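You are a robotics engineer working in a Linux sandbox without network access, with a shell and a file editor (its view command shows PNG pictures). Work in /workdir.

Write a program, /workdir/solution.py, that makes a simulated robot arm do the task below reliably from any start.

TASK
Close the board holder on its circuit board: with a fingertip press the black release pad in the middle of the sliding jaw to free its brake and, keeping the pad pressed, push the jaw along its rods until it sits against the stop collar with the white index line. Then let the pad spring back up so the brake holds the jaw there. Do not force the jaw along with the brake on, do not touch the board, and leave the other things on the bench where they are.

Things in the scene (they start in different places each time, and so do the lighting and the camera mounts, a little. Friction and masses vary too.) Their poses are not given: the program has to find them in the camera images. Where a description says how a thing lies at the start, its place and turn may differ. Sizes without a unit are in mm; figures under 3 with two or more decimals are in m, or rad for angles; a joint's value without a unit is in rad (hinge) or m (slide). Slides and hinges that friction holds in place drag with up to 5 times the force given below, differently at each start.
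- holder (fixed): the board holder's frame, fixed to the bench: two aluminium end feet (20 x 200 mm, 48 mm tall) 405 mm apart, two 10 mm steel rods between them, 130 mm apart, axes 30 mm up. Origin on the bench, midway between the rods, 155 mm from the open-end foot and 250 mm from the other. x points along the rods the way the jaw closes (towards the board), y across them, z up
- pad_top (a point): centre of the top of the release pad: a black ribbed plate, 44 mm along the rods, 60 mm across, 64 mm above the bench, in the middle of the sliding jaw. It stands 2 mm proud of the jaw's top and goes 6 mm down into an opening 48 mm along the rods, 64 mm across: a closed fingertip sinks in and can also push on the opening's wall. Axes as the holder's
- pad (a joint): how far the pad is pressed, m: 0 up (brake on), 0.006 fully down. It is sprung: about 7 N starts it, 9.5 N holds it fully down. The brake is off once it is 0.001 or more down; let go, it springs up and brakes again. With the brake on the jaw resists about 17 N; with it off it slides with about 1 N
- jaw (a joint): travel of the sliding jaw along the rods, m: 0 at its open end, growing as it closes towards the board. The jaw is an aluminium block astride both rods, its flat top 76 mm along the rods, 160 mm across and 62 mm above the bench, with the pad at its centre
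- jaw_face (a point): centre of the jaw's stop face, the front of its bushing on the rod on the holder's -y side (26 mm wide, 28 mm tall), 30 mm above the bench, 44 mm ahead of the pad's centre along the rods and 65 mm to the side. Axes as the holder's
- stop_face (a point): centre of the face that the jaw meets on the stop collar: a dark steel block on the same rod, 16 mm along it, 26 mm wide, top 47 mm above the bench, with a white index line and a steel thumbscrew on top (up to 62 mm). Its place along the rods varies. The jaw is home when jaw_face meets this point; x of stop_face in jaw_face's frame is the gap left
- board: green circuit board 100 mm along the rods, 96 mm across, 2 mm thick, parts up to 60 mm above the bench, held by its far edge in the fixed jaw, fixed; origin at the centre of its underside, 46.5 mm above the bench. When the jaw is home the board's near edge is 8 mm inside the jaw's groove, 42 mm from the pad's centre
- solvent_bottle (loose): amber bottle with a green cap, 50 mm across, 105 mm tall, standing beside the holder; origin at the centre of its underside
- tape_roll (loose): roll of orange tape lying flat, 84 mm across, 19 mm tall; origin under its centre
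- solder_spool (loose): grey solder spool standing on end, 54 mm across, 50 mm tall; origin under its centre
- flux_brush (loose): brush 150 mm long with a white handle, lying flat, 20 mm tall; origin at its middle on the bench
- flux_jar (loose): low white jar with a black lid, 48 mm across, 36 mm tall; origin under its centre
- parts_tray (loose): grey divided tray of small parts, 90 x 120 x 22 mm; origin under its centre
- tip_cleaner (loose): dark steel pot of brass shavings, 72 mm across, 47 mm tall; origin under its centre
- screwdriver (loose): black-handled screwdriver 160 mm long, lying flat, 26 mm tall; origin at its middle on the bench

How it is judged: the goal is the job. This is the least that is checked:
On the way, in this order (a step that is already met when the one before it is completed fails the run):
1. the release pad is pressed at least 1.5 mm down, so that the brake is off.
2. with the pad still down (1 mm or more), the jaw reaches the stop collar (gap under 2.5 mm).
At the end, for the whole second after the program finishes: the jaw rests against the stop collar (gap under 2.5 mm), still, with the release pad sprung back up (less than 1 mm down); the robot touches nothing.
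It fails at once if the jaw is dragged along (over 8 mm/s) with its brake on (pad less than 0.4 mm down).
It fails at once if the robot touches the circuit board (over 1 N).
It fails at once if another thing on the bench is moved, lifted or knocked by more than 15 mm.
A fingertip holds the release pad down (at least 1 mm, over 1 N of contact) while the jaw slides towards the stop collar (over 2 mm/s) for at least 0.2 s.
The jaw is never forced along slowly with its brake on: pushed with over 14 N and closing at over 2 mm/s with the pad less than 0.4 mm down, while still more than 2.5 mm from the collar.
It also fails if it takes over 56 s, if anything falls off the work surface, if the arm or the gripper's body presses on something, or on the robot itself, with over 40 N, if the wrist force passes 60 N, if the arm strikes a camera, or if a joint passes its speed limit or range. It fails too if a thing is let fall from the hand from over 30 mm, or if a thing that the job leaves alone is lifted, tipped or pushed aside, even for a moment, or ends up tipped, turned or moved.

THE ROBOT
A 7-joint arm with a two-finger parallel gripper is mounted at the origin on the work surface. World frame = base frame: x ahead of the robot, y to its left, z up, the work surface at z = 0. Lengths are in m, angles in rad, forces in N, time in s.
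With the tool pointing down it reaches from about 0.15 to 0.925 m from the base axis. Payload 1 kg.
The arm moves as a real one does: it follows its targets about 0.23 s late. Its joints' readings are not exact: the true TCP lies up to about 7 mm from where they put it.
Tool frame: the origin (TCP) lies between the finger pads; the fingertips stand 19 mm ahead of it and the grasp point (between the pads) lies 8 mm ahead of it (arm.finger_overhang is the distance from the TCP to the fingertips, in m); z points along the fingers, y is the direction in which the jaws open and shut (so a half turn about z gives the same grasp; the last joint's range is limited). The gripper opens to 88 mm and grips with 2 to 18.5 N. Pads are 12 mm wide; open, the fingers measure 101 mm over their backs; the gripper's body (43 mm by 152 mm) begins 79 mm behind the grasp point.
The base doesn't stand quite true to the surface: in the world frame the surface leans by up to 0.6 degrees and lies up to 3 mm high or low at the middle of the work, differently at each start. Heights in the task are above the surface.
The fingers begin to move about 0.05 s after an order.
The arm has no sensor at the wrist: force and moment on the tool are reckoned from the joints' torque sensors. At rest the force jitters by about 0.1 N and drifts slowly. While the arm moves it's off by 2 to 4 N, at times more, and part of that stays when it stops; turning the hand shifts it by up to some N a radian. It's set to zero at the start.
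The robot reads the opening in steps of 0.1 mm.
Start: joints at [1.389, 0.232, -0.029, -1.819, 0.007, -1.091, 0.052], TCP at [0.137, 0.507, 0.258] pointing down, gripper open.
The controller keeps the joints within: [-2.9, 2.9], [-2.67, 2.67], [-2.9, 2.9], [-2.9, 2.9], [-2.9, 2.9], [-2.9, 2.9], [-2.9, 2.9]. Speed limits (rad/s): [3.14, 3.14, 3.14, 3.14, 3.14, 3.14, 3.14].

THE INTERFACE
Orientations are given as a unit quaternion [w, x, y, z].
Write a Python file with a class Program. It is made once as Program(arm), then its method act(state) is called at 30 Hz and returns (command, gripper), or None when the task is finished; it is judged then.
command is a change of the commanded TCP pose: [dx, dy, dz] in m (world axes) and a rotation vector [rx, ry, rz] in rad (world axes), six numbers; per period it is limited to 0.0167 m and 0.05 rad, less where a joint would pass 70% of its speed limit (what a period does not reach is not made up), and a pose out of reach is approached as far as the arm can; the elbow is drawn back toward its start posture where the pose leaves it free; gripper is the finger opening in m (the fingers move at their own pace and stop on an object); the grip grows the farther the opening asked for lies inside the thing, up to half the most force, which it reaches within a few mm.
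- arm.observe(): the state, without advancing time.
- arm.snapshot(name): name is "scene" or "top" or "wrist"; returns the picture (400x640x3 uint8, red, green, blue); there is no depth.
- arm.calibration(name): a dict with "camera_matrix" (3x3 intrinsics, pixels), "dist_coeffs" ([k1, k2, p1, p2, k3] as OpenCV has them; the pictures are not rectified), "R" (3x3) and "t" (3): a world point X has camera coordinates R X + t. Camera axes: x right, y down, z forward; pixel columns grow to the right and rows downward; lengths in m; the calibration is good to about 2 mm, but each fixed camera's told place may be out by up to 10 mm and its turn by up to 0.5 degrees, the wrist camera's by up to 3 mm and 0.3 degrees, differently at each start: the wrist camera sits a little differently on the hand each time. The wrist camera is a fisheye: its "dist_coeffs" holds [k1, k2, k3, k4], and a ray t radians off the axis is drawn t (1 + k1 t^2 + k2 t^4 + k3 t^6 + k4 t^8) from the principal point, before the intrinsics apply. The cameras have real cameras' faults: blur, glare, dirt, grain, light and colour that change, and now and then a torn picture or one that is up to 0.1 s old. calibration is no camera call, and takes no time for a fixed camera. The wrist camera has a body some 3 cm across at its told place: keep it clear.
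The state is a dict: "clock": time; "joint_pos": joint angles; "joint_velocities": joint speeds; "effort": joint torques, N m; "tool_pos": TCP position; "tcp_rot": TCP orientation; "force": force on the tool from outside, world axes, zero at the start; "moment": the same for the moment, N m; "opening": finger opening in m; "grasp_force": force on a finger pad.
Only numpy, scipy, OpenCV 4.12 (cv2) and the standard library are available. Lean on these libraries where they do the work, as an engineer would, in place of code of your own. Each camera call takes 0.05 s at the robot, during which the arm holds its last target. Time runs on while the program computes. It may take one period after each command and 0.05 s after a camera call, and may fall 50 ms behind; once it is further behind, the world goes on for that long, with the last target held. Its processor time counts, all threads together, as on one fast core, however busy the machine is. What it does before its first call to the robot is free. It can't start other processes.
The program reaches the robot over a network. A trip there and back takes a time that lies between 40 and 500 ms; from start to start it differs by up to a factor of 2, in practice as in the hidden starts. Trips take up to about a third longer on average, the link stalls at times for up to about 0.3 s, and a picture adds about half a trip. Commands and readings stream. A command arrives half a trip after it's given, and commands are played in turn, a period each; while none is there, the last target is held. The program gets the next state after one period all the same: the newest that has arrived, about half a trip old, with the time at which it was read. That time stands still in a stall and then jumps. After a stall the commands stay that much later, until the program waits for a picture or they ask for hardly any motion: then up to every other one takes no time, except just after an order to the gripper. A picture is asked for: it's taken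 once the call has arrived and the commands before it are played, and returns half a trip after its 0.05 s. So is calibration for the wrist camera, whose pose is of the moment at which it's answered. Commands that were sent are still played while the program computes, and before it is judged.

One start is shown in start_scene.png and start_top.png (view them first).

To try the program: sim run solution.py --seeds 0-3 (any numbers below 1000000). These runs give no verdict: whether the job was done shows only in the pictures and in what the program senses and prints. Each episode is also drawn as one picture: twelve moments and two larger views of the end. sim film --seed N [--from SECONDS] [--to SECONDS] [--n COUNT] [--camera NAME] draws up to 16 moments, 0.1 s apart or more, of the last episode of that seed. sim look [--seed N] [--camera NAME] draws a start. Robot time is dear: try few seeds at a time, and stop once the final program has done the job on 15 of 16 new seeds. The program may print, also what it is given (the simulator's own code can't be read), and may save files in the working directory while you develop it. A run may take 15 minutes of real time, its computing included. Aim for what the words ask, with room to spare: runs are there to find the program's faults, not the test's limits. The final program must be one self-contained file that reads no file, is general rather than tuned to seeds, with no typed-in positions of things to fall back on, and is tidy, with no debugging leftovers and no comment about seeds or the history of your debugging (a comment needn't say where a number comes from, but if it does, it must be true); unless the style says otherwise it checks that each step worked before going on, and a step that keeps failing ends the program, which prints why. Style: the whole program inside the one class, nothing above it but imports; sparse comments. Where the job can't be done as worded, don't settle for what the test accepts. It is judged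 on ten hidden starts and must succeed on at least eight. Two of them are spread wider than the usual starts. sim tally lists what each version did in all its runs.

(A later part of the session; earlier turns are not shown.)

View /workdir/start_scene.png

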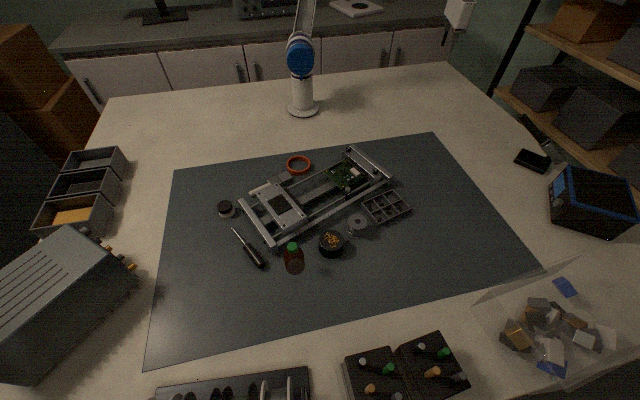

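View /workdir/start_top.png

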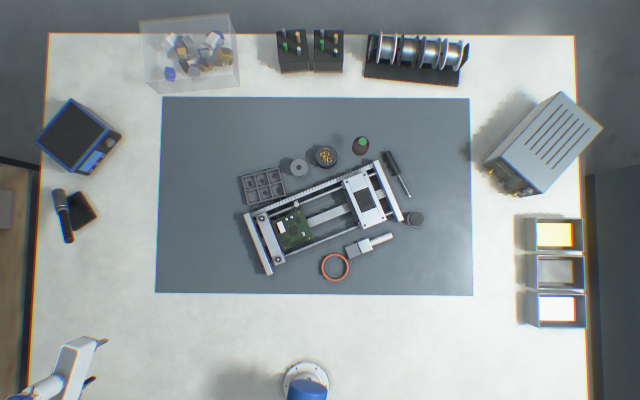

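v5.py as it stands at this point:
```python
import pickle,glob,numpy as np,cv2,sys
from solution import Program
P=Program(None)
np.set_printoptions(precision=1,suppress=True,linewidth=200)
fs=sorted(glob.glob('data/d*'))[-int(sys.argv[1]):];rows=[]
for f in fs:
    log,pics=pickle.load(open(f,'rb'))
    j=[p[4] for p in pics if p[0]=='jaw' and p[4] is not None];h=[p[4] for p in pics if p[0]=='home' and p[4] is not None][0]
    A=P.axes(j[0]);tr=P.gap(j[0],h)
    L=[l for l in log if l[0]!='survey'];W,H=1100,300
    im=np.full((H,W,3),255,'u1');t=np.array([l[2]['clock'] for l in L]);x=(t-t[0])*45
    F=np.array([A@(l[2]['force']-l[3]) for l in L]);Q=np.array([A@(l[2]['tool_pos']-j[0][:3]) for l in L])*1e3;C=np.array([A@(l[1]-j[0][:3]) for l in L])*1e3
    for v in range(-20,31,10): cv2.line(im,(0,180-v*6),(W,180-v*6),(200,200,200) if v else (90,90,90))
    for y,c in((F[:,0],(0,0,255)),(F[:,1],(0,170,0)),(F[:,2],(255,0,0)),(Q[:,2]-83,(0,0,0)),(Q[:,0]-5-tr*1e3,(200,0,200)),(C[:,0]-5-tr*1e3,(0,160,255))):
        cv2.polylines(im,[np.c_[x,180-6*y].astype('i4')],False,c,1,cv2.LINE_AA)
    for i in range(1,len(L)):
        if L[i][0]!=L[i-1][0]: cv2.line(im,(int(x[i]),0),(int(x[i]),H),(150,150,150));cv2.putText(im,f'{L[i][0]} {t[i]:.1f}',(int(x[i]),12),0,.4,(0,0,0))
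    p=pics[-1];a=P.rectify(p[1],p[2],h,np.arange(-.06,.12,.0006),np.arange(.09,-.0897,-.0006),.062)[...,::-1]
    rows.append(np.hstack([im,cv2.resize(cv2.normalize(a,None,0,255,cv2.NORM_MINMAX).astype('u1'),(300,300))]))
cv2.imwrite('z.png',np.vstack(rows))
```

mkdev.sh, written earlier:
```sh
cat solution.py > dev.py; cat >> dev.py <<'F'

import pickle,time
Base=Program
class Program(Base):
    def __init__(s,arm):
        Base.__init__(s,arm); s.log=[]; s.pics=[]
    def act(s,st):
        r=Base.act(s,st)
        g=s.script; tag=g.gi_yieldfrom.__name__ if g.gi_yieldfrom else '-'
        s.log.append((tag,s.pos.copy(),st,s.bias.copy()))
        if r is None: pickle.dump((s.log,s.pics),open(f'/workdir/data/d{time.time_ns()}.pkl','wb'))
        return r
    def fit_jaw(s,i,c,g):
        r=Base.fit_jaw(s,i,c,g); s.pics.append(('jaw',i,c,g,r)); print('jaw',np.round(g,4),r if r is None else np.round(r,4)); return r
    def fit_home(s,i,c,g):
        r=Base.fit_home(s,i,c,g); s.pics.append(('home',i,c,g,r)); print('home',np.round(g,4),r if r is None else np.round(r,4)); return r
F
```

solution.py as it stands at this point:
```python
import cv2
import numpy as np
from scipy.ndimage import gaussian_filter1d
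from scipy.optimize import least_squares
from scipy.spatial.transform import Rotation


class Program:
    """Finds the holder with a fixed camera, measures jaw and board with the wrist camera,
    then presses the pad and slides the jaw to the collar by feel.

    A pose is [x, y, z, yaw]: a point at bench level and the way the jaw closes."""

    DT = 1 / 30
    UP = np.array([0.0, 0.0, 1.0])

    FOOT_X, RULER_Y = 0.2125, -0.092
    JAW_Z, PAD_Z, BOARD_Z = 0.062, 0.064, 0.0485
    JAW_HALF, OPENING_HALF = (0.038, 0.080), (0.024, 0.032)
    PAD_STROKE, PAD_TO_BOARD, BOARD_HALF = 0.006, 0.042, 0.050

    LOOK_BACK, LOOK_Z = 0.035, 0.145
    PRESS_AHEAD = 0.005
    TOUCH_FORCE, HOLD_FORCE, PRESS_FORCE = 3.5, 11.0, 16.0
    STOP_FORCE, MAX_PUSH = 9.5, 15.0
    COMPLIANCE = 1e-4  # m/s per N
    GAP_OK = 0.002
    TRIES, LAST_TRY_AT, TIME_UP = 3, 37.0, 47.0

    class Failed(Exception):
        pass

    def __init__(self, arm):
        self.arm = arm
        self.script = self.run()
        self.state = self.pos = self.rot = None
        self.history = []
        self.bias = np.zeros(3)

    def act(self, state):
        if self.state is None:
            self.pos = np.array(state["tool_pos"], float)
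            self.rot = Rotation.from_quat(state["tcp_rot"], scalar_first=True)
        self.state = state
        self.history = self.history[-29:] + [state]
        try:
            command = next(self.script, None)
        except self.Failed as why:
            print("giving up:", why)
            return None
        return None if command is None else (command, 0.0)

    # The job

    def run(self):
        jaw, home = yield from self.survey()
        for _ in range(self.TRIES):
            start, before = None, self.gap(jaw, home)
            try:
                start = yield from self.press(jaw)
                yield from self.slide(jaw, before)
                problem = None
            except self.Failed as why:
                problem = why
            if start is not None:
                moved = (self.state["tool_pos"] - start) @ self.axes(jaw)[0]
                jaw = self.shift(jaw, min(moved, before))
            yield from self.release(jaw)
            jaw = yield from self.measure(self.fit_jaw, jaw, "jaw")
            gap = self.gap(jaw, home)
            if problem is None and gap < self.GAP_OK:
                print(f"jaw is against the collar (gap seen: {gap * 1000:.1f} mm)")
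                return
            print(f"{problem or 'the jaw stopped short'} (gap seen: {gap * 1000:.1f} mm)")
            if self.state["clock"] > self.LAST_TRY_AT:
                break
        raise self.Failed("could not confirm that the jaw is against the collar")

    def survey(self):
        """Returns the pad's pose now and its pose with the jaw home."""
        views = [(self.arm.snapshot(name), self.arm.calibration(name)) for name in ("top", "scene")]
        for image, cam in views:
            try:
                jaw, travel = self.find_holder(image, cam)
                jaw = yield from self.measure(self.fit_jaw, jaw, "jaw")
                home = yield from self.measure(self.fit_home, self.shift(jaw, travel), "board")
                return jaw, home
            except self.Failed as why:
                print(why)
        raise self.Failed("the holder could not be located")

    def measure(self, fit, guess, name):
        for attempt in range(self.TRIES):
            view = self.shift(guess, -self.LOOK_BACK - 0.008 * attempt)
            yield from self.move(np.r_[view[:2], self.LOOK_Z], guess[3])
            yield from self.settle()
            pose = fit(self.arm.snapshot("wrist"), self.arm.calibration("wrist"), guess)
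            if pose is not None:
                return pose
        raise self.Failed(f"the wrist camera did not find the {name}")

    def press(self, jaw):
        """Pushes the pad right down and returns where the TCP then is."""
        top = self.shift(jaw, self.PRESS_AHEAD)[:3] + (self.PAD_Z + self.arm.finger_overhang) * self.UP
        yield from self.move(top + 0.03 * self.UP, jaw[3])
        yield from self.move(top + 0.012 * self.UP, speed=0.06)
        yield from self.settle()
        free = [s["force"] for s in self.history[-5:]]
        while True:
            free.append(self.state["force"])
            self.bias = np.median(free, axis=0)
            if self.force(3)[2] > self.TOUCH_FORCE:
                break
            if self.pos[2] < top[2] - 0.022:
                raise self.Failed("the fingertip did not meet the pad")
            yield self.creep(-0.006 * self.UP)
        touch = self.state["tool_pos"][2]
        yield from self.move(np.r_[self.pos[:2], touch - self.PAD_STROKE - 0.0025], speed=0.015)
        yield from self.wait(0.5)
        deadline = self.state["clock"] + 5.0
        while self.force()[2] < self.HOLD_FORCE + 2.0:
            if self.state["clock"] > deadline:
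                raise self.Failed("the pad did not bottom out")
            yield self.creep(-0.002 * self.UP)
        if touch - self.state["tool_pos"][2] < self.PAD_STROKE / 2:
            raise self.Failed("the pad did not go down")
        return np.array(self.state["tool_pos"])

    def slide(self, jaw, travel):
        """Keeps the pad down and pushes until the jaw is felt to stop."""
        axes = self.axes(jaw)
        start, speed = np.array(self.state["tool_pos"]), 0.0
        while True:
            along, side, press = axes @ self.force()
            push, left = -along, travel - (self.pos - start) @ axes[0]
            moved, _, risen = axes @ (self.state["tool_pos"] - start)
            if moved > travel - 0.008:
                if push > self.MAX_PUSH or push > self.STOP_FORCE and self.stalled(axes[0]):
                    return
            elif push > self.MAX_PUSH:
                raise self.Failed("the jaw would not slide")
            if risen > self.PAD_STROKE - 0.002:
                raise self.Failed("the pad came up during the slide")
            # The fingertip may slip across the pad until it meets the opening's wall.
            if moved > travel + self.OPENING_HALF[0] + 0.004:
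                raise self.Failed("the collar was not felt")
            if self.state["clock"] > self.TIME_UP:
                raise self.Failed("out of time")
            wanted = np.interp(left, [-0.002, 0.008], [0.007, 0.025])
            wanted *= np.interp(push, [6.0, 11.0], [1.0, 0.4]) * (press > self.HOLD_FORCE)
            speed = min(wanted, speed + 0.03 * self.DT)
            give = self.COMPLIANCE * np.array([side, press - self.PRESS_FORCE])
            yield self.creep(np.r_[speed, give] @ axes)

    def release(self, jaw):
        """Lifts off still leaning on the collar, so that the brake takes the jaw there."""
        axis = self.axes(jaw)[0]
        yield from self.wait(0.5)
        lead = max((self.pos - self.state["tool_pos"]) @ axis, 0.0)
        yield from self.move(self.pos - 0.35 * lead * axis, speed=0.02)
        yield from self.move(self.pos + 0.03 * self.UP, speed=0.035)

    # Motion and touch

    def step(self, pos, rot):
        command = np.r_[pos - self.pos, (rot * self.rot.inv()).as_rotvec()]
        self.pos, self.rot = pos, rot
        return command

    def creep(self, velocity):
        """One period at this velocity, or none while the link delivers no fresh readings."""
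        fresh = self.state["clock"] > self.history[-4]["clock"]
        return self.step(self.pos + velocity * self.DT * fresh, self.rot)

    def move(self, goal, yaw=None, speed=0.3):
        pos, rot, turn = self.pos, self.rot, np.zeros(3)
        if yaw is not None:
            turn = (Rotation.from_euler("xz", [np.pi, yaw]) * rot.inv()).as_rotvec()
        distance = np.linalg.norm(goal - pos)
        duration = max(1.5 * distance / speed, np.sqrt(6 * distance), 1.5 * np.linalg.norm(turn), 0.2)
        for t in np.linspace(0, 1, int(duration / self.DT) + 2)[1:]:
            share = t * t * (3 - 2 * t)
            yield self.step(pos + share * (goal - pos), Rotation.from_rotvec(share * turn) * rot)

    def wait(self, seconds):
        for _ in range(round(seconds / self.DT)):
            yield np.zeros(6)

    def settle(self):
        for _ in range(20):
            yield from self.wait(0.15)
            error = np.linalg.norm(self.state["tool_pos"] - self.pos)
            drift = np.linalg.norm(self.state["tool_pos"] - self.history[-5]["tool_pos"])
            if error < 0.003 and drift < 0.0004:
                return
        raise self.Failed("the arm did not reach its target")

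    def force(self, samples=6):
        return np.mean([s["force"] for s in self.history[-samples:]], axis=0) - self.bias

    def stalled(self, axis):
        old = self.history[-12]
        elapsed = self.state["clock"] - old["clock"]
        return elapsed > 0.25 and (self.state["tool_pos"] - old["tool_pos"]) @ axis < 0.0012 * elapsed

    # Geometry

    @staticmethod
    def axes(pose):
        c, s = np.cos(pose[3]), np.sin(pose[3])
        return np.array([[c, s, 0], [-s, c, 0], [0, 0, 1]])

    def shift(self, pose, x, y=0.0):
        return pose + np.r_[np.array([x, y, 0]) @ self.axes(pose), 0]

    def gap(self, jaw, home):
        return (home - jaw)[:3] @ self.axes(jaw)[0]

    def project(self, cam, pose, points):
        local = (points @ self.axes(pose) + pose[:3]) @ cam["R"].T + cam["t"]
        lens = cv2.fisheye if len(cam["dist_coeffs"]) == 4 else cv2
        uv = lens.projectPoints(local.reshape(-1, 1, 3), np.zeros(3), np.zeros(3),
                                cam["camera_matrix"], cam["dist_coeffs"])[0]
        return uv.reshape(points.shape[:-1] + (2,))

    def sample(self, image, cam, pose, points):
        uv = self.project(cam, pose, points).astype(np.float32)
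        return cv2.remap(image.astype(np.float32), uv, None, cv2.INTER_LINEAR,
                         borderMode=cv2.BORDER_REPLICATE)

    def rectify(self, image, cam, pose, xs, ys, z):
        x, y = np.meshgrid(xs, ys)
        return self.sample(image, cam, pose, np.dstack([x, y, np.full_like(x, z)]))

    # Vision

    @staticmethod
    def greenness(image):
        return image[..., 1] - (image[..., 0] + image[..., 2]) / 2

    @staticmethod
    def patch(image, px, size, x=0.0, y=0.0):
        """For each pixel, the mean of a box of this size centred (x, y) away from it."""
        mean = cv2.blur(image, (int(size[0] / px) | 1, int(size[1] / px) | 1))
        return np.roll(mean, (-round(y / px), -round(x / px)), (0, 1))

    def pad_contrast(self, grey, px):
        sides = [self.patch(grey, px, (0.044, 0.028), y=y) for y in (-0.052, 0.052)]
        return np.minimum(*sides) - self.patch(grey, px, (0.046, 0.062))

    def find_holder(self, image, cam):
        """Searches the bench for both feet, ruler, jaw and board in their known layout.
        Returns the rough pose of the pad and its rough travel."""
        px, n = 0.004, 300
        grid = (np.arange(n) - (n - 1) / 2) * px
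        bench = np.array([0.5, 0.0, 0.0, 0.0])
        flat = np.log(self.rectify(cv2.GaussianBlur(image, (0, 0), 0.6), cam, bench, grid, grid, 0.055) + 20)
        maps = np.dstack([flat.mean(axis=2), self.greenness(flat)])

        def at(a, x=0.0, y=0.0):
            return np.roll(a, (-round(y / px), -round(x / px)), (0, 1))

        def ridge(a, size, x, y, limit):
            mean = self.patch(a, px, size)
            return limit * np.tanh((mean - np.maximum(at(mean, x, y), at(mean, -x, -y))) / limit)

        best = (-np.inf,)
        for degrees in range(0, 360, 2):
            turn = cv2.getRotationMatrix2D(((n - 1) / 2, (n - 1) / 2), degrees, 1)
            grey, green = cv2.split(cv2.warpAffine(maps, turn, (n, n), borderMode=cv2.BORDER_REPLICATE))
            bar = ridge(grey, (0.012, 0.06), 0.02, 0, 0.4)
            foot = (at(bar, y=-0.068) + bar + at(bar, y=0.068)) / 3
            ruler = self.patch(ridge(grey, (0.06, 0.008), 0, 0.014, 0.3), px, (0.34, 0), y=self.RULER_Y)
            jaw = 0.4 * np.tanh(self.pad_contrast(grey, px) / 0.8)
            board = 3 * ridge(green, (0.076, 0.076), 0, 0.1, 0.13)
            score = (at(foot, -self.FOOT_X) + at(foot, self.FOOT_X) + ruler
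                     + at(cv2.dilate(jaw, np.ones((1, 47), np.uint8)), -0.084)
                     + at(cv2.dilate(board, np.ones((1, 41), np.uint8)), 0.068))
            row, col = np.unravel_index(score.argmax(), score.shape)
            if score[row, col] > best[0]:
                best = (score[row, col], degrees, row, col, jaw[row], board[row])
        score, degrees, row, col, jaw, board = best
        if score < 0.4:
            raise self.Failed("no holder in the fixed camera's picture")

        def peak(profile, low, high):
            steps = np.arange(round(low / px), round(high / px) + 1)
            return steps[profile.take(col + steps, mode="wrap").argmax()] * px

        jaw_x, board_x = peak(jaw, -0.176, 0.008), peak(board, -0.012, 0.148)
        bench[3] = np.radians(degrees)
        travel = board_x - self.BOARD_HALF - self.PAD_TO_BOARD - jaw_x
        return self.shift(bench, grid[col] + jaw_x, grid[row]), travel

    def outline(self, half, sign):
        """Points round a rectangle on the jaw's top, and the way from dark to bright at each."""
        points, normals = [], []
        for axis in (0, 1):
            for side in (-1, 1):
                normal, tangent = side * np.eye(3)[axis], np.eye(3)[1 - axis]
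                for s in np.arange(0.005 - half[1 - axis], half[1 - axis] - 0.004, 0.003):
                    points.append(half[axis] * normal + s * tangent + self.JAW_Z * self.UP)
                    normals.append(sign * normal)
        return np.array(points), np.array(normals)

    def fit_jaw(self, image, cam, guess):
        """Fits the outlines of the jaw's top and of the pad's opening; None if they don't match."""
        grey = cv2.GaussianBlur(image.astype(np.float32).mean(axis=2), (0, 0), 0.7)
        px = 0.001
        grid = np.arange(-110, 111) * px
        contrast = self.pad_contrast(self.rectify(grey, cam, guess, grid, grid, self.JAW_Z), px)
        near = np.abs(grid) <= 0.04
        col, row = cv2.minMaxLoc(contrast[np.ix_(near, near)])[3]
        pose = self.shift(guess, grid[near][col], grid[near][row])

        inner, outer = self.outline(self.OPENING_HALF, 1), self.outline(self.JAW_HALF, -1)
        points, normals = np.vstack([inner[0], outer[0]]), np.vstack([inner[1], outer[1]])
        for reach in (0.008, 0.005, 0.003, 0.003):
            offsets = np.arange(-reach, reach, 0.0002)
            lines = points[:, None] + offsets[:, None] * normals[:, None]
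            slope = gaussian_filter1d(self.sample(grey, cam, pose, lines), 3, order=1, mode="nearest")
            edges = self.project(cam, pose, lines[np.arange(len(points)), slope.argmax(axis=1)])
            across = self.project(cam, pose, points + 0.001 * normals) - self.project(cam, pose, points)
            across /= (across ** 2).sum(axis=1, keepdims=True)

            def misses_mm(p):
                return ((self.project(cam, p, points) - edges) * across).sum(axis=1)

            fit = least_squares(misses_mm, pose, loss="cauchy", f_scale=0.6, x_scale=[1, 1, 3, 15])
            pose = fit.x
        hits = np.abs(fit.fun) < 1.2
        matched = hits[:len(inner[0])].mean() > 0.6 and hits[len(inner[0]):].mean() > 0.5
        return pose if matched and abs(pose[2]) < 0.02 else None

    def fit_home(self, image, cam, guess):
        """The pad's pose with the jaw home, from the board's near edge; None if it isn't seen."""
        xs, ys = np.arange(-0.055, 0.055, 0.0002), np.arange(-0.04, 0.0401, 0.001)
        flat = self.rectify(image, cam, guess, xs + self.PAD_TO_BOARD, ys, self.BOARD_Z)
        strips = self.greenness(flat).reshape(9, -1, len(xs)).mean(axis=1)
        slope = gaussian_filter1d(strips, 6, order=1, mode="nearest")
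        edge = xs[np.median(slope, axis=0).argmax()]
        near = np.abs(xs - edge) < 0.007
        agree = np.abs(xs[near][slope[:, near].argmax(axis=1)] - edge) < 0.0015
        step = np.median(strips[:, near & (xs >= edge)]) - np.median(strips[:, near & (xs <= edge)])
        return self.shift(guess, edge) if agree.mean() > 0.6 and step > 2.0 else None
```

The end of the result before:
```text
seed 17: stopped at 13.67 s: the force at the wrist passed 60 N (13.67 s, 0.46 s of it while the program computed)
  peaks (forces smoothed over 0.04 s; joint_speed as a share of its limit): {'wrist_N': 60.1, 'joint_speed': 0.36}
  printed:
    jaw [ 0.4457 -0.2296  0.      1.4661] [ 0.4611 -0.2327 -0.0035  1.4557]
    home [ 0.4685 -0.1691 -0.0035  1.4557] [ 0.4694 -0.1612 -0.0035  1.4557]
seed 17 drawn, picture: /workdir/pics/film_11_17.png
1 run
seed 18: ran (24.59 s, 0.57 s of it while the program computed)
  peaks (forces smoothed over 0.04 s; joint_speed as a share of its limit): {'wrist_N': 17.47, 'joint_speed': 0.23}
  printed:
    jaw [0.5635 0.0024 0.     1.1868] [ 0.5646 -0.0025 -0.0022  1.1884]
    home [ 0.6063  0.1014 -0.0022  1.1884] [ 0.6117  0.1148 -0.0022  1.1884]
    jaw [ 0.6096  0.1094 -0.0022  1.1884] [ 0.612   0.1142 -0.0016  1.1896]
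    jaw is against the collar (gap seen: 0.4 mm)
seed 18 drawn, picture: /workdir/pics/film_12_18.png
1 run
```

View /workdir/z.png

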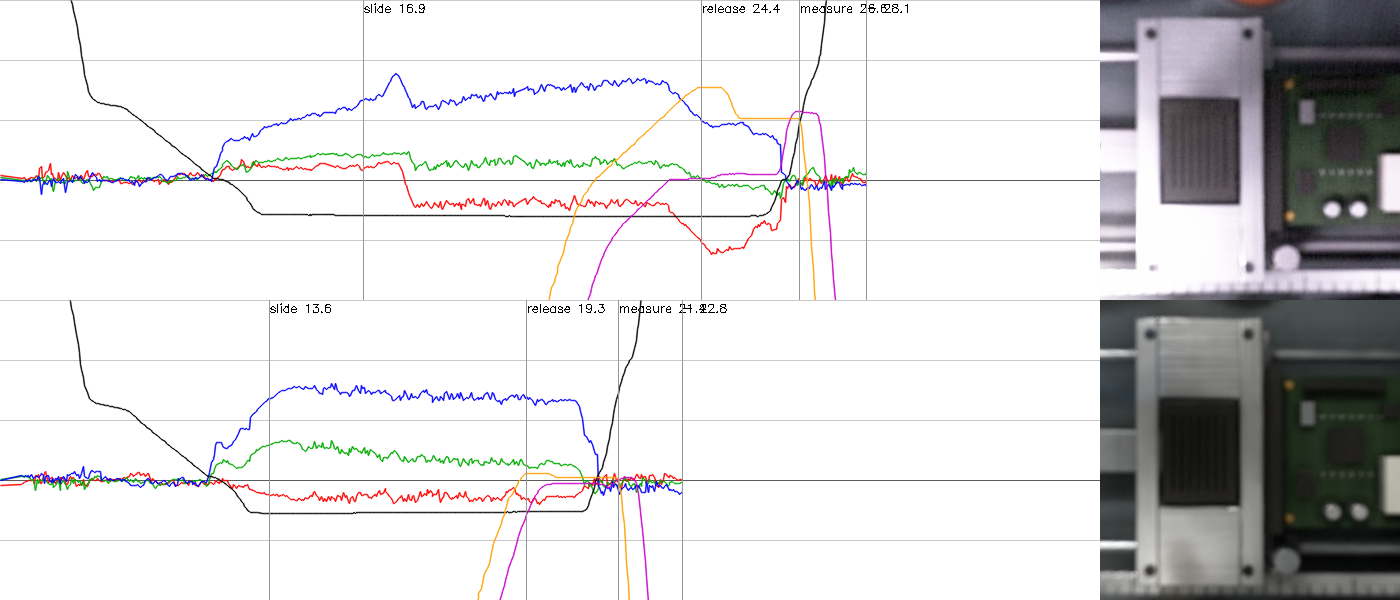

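```bash
cd /workdir; python3 - <<'E'
s=open('solution.py').read()
a=s.index('        yield from self.move(np.r_[self.pos[:2], touch')
b=s.index('        if touch - self.state')
s=s[:a]+'''        while self.force(3)[2] < self.HOLD_FORCE + 2.0:
            depth = touch - self.pos[2]
            if depth > self.PAD_STROKE + 0.014:
                raise self.Failed("the pad did not bottom out")
            yield self.creep(-(0.004 if depth < self.PAD_STROKE else 0.002) * self.UP)
'''+s[b:]
s=s.replace("    ARM_STIFFNESS = 4500.0\n","")
open('solution.py','w').write(s)
E
sh mkdev.sh
cp dev.py fault1.py; cat >> fault1.py <<'E'
    n=0
    def press(s,jaw):
        s.n+=1
        return (yield from Base.press(s,s.shift(jaw,0,.052) if s.n==1 else jaw))
E
cp dev.py fault2.py; cat >> fault2.py <<'E'
    n=0
    def slide(s,jaw,travel):
        s.n+=1
        p0=s.pos.copy()
        for c in Base.slide(s,jaw,travel):
            yield c
            if s.n==1 and (s.pos-p0)@s.axes(jaw)[0]>travel-.003: return
E
sim run fault1.py --seeds 17; sim run fault2.py --seeds 16; python3 v5.py 2
```

View /workdir/z.png

```text
seed 17: ran (33.75 s, 0.52 s of it while the program computed)
  peaks (forces smoothed over 0.04 s; joint_speed as a share of its limit): {'wrist_N': 37.35, 'joint_speed': 0.36}
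  printed:
    jaw [ 0.4457 -0.2296  0.      1.4661] [ 0.4611 -0.2327 -0.0035  1.4557]
    home [ 0.4685 -0.1691 -0.0035  1.4557] [ 0.4694 -0.1612 -0.0035  1.4557]
    jaw [ 0.4611 -0.2327 -0.0035  1.4557] [ 0.461  -0.2328 -0.0044  1.4559]
    the pad did not go down (gap seen: 72.1 mm)
    jaw [ 0.4692 -0.1612 -0.0044  1.4559] [ 0.4696 -0.1605 -0.0034  1.4583]
    jaw is against the collar (gap seen: -0.8 mm)
seed 17 drawn, picture: /workdir/pics/film_13_17.png
1 run
seed 16: ran (43.9 s, 0.53 s of it while the program computed)
  peaks (forces smoothed over 0.04 s; joint_speed as a share of its limit): {'wrist_N': 21.52, 'joint_speed': 0.31}
  printed:
    jaw [ 0.5708 -0.2866  0.      1.4312] [ 5.8220e-01 -2.7630e-01  1.2000e-03  1.4457e+00]
    home [ 5.9720e-01 -1.5720e-01  1.2000e-03  1.4457e+00] [ 5.9900e-01 -1.4250e-01  1.2000e-03  1.4457e+00]
    jaw [ 5.9680e-01 -1.6060e-01  1.2000e-03  1.4457e+00] [ 5.9990e-01 -1.5000e-01  9.0000e-04  1.4462e+00]
    the jaw stopped short (gap seen: 7.3 mm)
    jaw [ 6.0080e-01 -1.4270e-01  9.0000e-04  1.4462e+00] [ 6.0070e-01 -1.4230e-01  1.0000e-04  1.4468e+00]
    jaw is against the collar (gap seen: -0.4 mm)
seed 16 drawn, picture: /workdir/pics/film_14_16.png
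1 run
```

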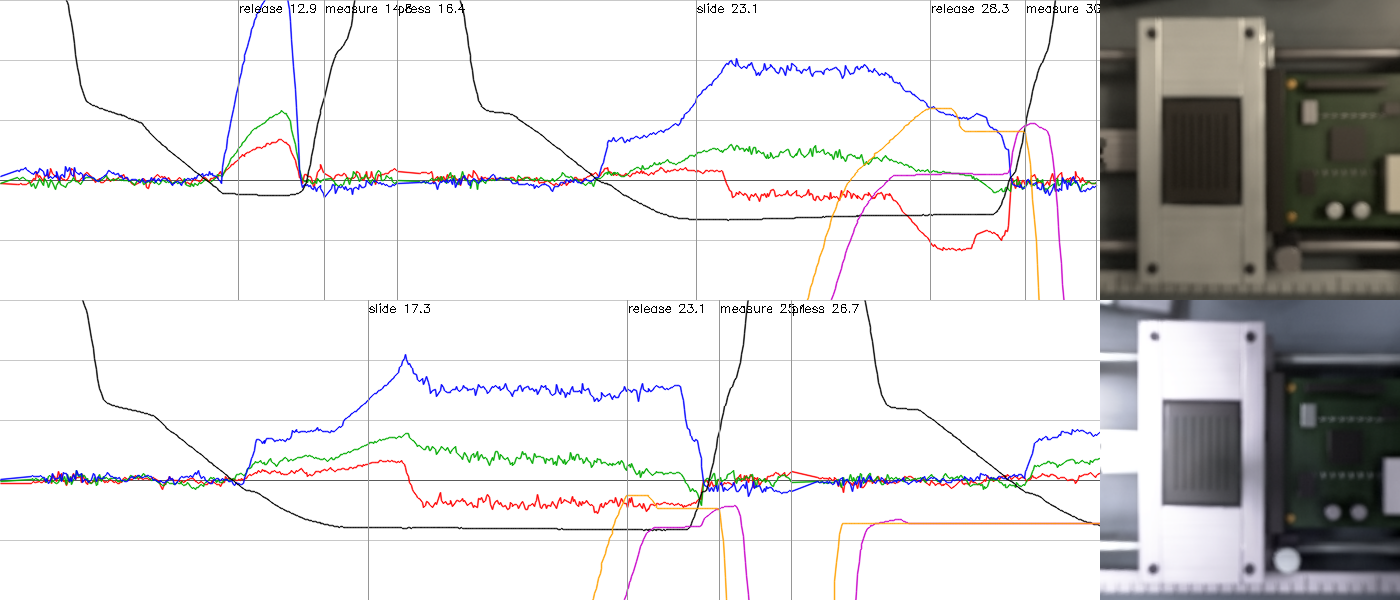

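```bash
cd /workdir; sim run solution.py --seeds 100-107
```

```text
seed 100: ran (27.92 s, 0.54 s of it while the program computed)
  peaks (forces smoothed over 0.04 s; joint_speed as a share of its limit): {'wrist_N': 23.13, 'joint_speed': 0.24}
  printed:
    jaw is against the collar (gap seen: -0.0 mm)
seed 101: ran (25.8 s, 0.53 s of it while the program computed)
  peaks (forces smoothed over 0.04 s; joint_speed as a share of its limit): {'wrist_N': 19.35, 'joint_speed': 0.35}
  printed:
    jaw is against the collar (gap seen: 0.3 mm)
seed 102: ran (24.01 s, 0.53 s of it while the program computed)
  peaks (forces smoothed over 0.04 s; joint_speed as a share of its limit): {'wrist_N': 24.7, 'joint_speed': 0.3}
  printed:
    jaw is against the collar (gap seen: -0.2 mm)
seed 103: ran (25.62 s, 0.55 s of it while the program computed)
  peaks (forces smoothed over 0.04 s; joint_speed as a share of its limit): {'wrist_N': 22.01, 'joint_speed': 0.35}
  printed:
    jaw is against the collar (gap seen: -0.4 mm)
seed 104: ran (26.53 s, 0.59 s of it while the program computed)
  peaks (forces smoothed over 0.04 s; joint_speed as a share of its limit): {'wrist_N': 21.35, 'joint_speed': 0.26}
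  printed:
    jaw is against the collar (gap seen: 0.6 mm)
seed 105: ran (25.73 s, 0.53 s of it while the program computed)
  peaks (forces smoothed over 0.04 s; joint_speed as a share of its limit): {'wrist_N': 20.73, 'joint_speed': 0.27}
  printed:
    jaw is against the collar (gap seen: -1.1 mm)
seed 106: ran (32.16 s, 0.51 s of it while the program computed)
  peaks (forces smoothed over 0.04 s; joint_speed as a share of its limit): {'wrist_N': 20.59, 'joint_speed': 0.28}
  printed:
    jaw is against the collar (gap seen: -0.8 mm)
seed 107: ran (28.93 s, 0.54 s of it while the program computed)
  peaks (forces smoothed over 0.04 s; joint_speed as a share of its limit): {'wrist_N': 20.95, 'joint_speed': 0.29}
  printed:
    jaw is against the collar (gap seen: -0.1 mm)
seed 100 drawn, picture: /workdir/pics/film_22_100.png
seed 101 drawn, picture: /workdir/pics/film_22_101.png
seed 102 drawn, picture: /workdir/pics/film_22_102.png
seed 103 drawn, picture: /workdir/pics/film_22_103.png
seed 104 drawn, picture: /workdir/pics/film_22_104.png
seed 105 drawn, picture: /workdir/pics/film_22_105.png
seed 106 drawn, picture: /workdir/pics/film_22_106.png
seed 107 drawn, picture: /workdir/pics/film_22_107.png
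8 run
```

```bash
cd /workdir; sim run solution.py --seeds 108-115 | grep -v drawn; python3 - <<'E'
import cv2,glob,numpy as np
fs=[glob.glob(f'pics/film_*_{s}.png')[0] for s in range(100,116)]
im=[cv2.imread(f) for f in fs]
c=[cv2.resize(i[675:1000,130:470],None,fx=1.25,fy=1.25) for i in im]
cv2.imwrite('z.png',np.vstack([np.hstack(c[i:i+4]) for i in range(0,16,4)]))
c=[cv2.resize(np.hstack([i[30:200,30:270],i[480:650,930:1170]]),None,fx=1,fy=1) for i in im]
cv2.imwrite('z0.png',np.vstack([np.hstack(c[i:i+4]) for i in range(0,16,4)]))
E
sim tally
```

View /workdir/z.png

View /workdir/z0.png

```text
seed 108: ran (24.95 s, 0.52 s of it while the program computed)
  peaks (forces smoothed over 0.04 s; joint_speed as a share of its limit): {'wrist_N': 19.5, 'joint_speed': 0.27}
  printed:
    jaw is against the collar (gap seen: 0.1 mm)
seed 109: ran (26.96 s, 0.59 s of it while the program computed)
  peaks (forces smoothed over 0.04 s; joint_speed as a share of its limit): {'wrist_N': 23.4, 'joint_speed': 0.26}
  printed:
    jaw is against the collar (gap seen: 0.3 mm)
seed 110: ran (27.72 s, 0.54 s of it while the program computed)
  peaks (forces smoothed over 0.04 s; joint_speed as a share of its limit): {'wrist_N': 22.41, 'joint_speed': 0.29}
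  printed:
    jaw is against the collar (gap seen: 0.5 mm)
seed 111: ran (29.83 s, 0.57 s of it while the program computed)
  peaks (forces smoothed over 0.04 s; joint_speed as a share of its limit): {'wrist_N': 22.2, 'joint_speed': 0.39}
  printed:
    jaw is against the collar (gap seen: 0.3 mm)
seed 112: ran (26.36 s, 0.53 s of it while the program computed)
  peaks (forces smoothed over 0.04 s; joint_speed as a share of its limit): {'wrist_N': 22.56, 'joint_speed': 0.24}
  printed:
    jaw is against the collar (gap seen: 0.1 mm)
seed 113: ran (28.82 s, 0.47 s of it while the program computed)
  peaks (forces smoothed over 0.04 s; joint_speed as a share of its limit): {'wrist_N': 21.44, 'joint_speed': 0.33}
  printed:
    jaw is against the collar (gap seen: -0.4 mm)
seed 114: ran (29.52 s, 0.57 s of it while the program computed)
  peaks (forces smoothed over 0.04 s; joint_speed as a share of its limit): {'wrist_N': 20.18, 'joint_speed': 0.34}
  printed:
    jaw is against the collar (gap seen: -0.3 mm)
seed 115: ran (27.89 s, 0.5 s of it while the program computed)
  peaks (forces smoothed over 0.04 s; joint_speed as a share of its limit): {'wrist_N': 20.78, 'joint_speed': 0.29}
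  printed:
    jaw is against the collar (gap seen: -0.7 mm)
8 run
version 1, probe.py: 4 runs, on seeds 0-3; peak wrist force 0 N, highest fall 0 mm, largest shift of a thing to be left alone 0 mm
version 2, probe2.py: 2 runs, on seeds 1-2; peak wrist force 35 N, highest fall 0 mm, largest shift of a thing to be left alone 0 mm
version 3, dev.py: 4 runs, on seeds 0,3,12,14; peak wrist force 24 N, highest fall 0 mm, largest shift of a thing to be left alone 0 mm
version 4, fault1.py: 1 runs, on seeds 17; peak wrist force 60 N, highest fall 0 mm, largest shift of a thing to be left alone 0 mm
version 5, fault2.py: 1 runs, on seeds 18; peak wrist force 18 N, highest fall 0 mm, largest shift of a thing to be left alone 0 mm
version 6, fault1.py: 1 runs, on seeds 17; peak wrist force 37 N, highest fall 0 mm, largest shift of a thing to be left alone 0 mm
version 7, fault2.py: 1 runs, on seeds 16; peak wrist force 22 N, highest fall 0 mm, largest shift of a thing to be left alone 0 mm
version 8, solution.py as it stands: 16 runs, on seeds 100-115; peak wrist force 25 N, highest fall 0 mm, largest shift of a thing to be left alone 0 mm
```

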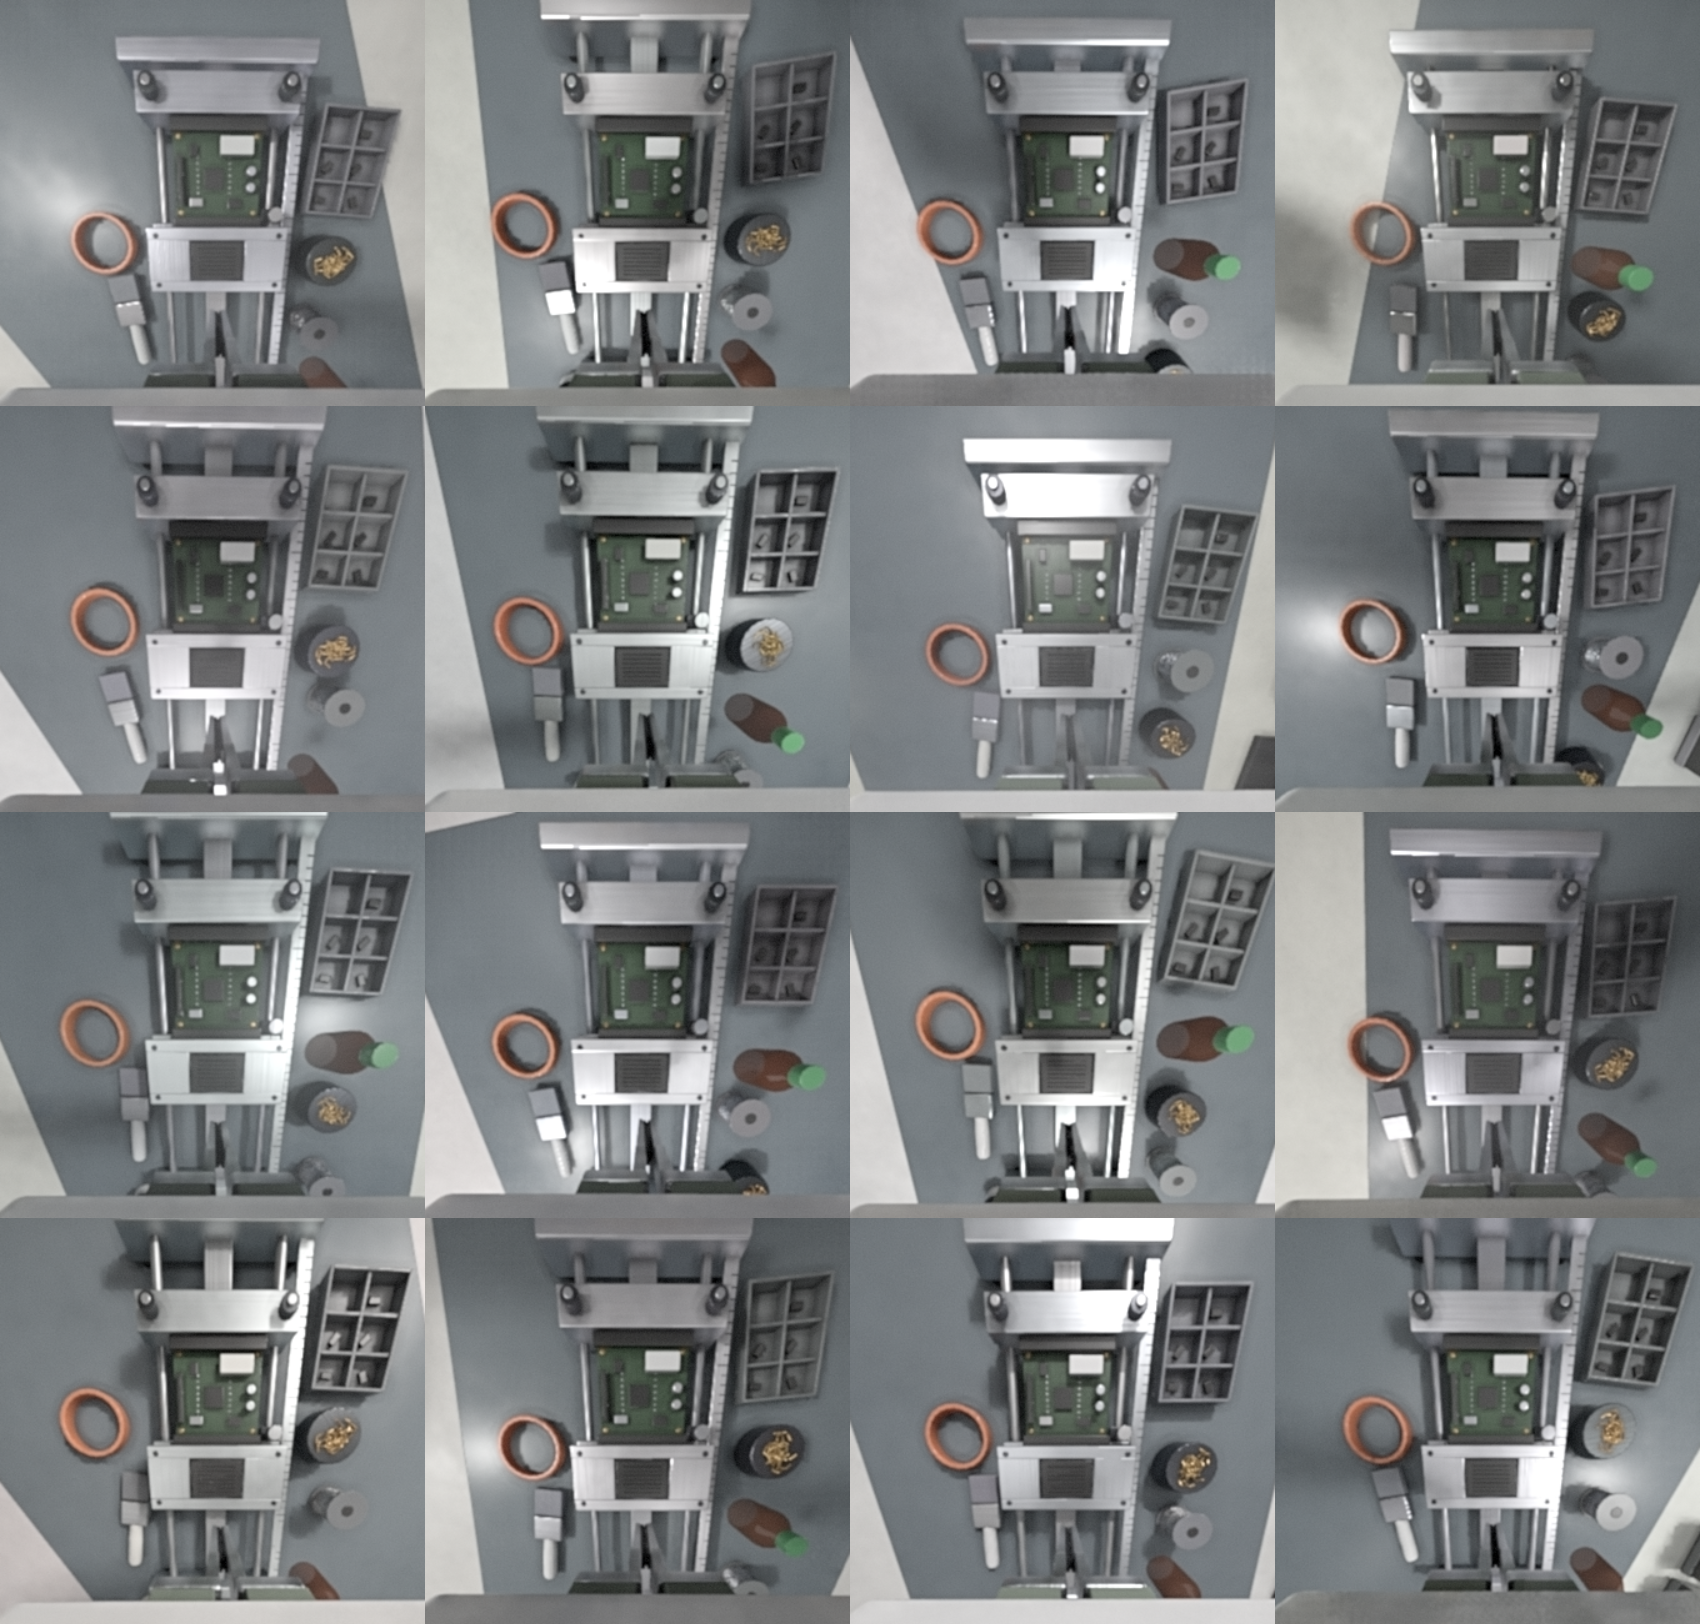

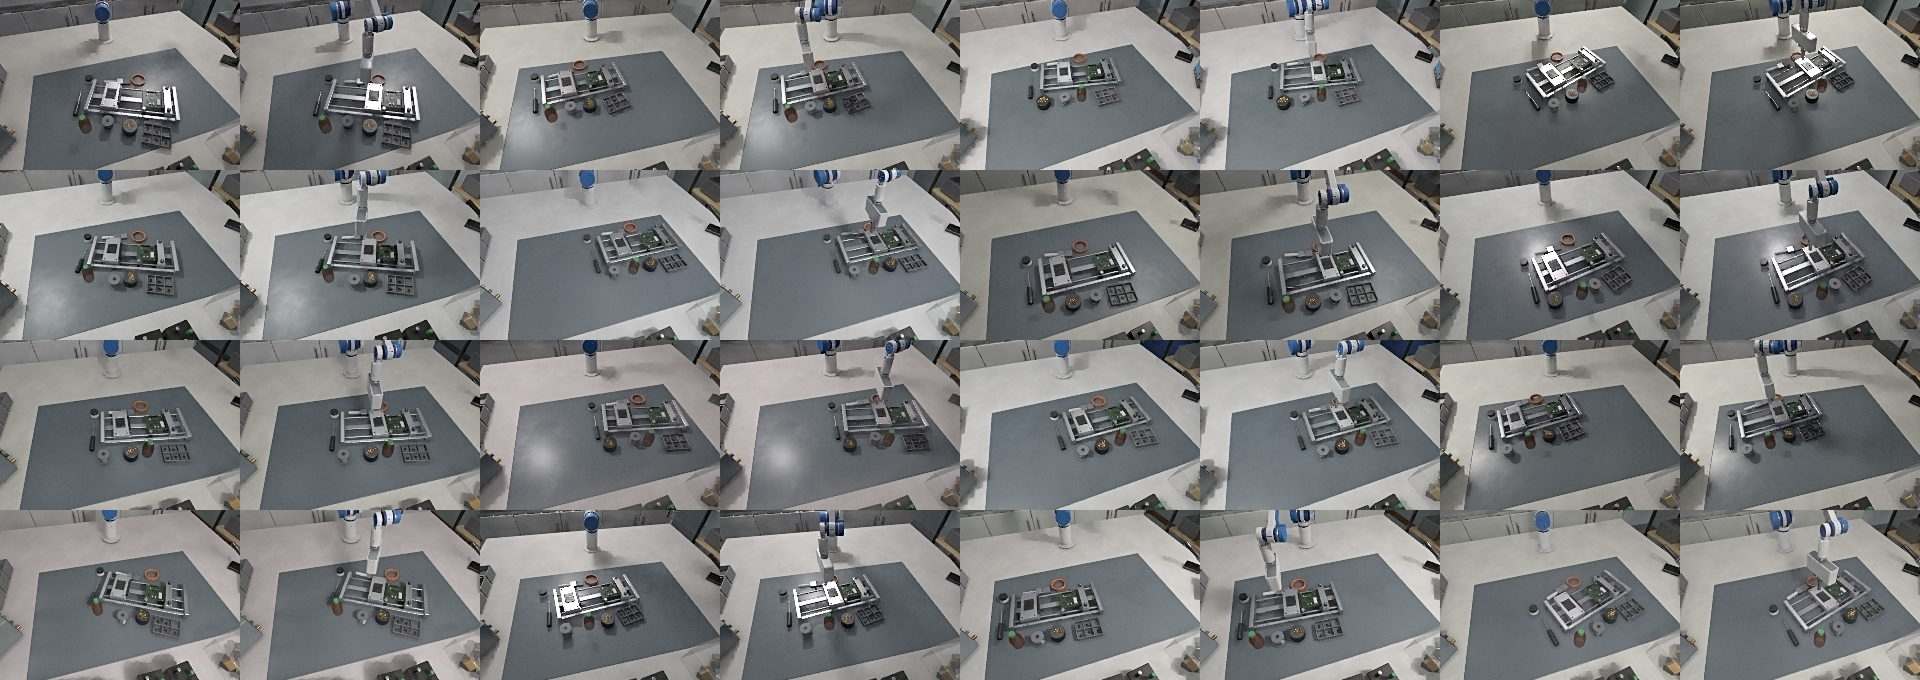

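```bash
cd /workdir; rm -rf dev.py fault?.py probe*.py coarse.py v?.py mkdev.sh z*.png data __pycache__; ls; sed -n 1,165p solution.py; grep -n -i "seed\|open(\|pickle" solution.py
```

```text
pics
solution.py
start_scene.png
start_top.png
import cv2
import numpy as np
from scipy.ndimage import gaussian_filter1d
from scipy.optimize import least_squares
from scipy.spatial.transform import Rotation


class Program:
    """Finds the holder with a fixed camera, measures jaw and board with the wrist camera,
    then presses the pad and slides the jaw to the collar by feel.

    A pose is [x, y, z, yaw]: a point at bench level and the way the jaw closes."""

    DT = 1 / 30
    UP = np.array([0.0, 0.0, 1.0])

    FOOT_X, RULER_Y = 0.2125, -0.092
    JAW_Z, PAD_Z, BOARD_Z = 0.062, 0.064, 0.0485
    JAW_HALF, OPENING_HALF = (0.038, 0.080), (0.024, 0.032)
    PAD_STROKE, PAD_TO_BOARD, BOARD_HALF = 0.006, 0.042, 0.050

    LOOK_BACK, LOOK_Z = 0.035, 0.145
    PRESS_AHEAD = 0.005
    TOUCH_FORCE, HOLD_FORCE, PRESS_FORCE = 3.5, 11.0, 16.0
    STOP_FORCE, MAX_PUSH = 9.5, 15.0
    COMPLIANCE = 1e-4  # m/s per N
    GAP_OK = 0.002
    TRIES, LAST_TRY_AT, TIME_UP = 3, 37.0, 47.0

    class Failed(Exception):
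        pass

    def __init__(self, arm):
        self.arm = arm
        self.script = self.run()
        self.state = self.pos = self.rot = None
        self.history = []
        self.bias = np.zeros(3)

    def act(self, state):
        if self.state is None:
            self.pos = np.array(state["tool_pos"], float)
            self.rot = Rotation.from_quat(state["tcp_rot"], scalar_first=True)
        self.state = state
        self.history = self.history[-29:] + [state]
        try:
            command = next(self.script, None)
        except self.Failed as why:
            print("giving up:", why)
            return None
        return None if command is None else (command, 0.0)

    # The job

    def run(self):
        jaw, home = yield from self.survey()
        for _ in range(self.TRIES):
            start, before = None, self.gap(jaw, home)
            try:
                start = yield from self.press(jaw)
                yield from self.slide(jaw, before)
                problem = None
            except self.Failed as why:
                problem = why
            if start is not None:
                moved = (self.state["tool_pos"] - start) @ self.axes(jaw)[0]
                jaw = self.shift(jaw, min(moved, before))
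            yield from self.release(jaw)
            jaw = yield from self.measure(self.fit_jaw, jaw, "jaw")
            gap = self.gap(jaw, home)
            if problem is None and gap < self.GAP_OK:
                print(f"jaw is against the collar (gap seen: {gap * 1000:.1f} mm)")
                return
            print(f"{problem or 'the jaw stopped short'} (gap seen: {gap * 1000:.1f} mm)")
            if self.state["clock"] > self.LAST_TRY_AT:
                break
        raise self.Failed("could not confirm that the jaw is against the collar")

    def survey(self):
        """Returns the pad's pose now and its pose with the jaw home."""
        views = [(self.arm.snapshot(name), self.arm.calibration(name)) for name in ("top", "scene")]
        for image, cam in views:
            try:
                jaw, travel = self.find_holder(image, cam)
                jaw = yield from self.measure(self.fit_jaw, jaw, "jaw")
                home = yield from self.measure(self.fit_home, self.shift(jaw, travel), "board")
                return jaw, home
            except self.Failed as why:
                print(why)
        raise self.Failed("the holder could not be located")

    def measure(self, fit, guess, name):
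        for attempt in range(self.TRIES):
            view = self.shift(guess, -self.LOOK_BACK - 0.008 * attempt)
            yield from self.move(np.r_[view[:2], self.LOOK_Z], guess[3])
            yield from self.settle()
            pose = fit(self.arm.snapshot("wrist"), self.arm.calibration("wrist"), guess)
            if pose is not None:
                return pose
        raise self.Failed(f"the wrist camera did not find the {name}")

    def press(self, jaw):
        """Pushes the pad right down and returns where the TCP then is."""
        top = self.shift(jaw, self.PRESS_AHEAD)[:3] + (self.PAD_Z + self.arm.finger_overhang) * self.UP
        yield from self.move(top + 0.03 * self.UP, jaw[3])
        yield from self.move(top + 0.012 * self.UP, speed=0.06)
        yield from self.settle()
        free = [s["force"] for s in self.history[-5:]]
        while True:
            free.append(self.state["force"])
            self.bias = np.median(free, axis=0)
            if self.force(3)[2] > self.TOUCH_FORCE:
                break
            if self.pos[2] < top[2] - 0.022:
                raise self.Failed("the fingertip did not meet the pad")
            yield self.creep(-0.006 * self.UP)
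        touch = self.state["tool_pos"][2]
        while self.force(3)[2] < self.HOLD_FORCE + 2.0:
            depth = touch - self.pos[2]
            if depth > self.PAD_STROKE + 0.014:
                raise self.Failed("the pad did not bottom out")
            yield self.creep(-(0.004 if depth < self.PAD_STROKE else 0.002) * self.UP)
        if touch - self.state["tool_pos"][2] < self.PAD_STROKE / 2:
            raise self.Failed("the pad did not go down")
        return np.array(self.state["tool_pos"])

    def slide(self, jaw, travel):
        """Keeps the pad down and pushes until the jaw is felt to stop."""
        axes = self.axes(jaw)
        start, speed = np.array(self.state["tool_pos"]), 0.0
        while True:
            along, side, press = axes @ self.force()
            push, left = -along, travel - (self.pos - start) @ axes[0]
            moved, _, risen = axes @ (self.state["tool_pos"] - start)
            if moved > travel - 0.008:
                if push > self.MAX_PUSH or push > self.STOP_FORCE and self.stalled(axes[0]):
                    return
            elif push > self.MAX_PUSH:
                raise self.Failed("the jaw would not slide")
            if risen > self.PAD_STROKE - 0.002:
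                raise self.Failed("the pad came up during the slide")
            # The fingertip may slip across the pad until it meets the opening's wall.
            if moved > travel + self.OPENING_HALF[0] + 0.004:
                raise self.Failed("the collar was not felt")
            if self.state["clock"] > self.TIME_UP:
                raise self.Failed("out of time")
            wanted = np.interp(left, [-0.002, 0.008], [0.007, 0.025])
            wanted *= np.interp(push, [6.0, 11.0], [1.0, 0.4]) * (press > self.HOLD_FORCE)
            speed = min(wanted, speed + 0.03 * self.DT)
            give = self.COMPLIANCE * np.array([side, press - self.PRESS_FORCE])
            yield self.creep(np.r_[speed, give] @ axes)

    def release(self, jaw):
        """Lifts off still leaning on the collar, so that the brake takes the jaw there."""
        axis = self.axes(jaw)[0]
        yield from self.wait(0.5)
        lead = max((self.pos - self.state["tool_pos"]) @ axis, 0.0)
        yield from self.move(self.pos - 0.35 * lead * axis, speed=0.02)
        yield from self.move(self.pos + 0.03 * self.UP, speed=0.035)

    # Motion and touch

    def step(self, pos, rot):
        command = np.r_[pos - self.pos, (rot * self.rot.inv()).as_rotvec()]
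        self.pos, self.rot = pos, rot
```

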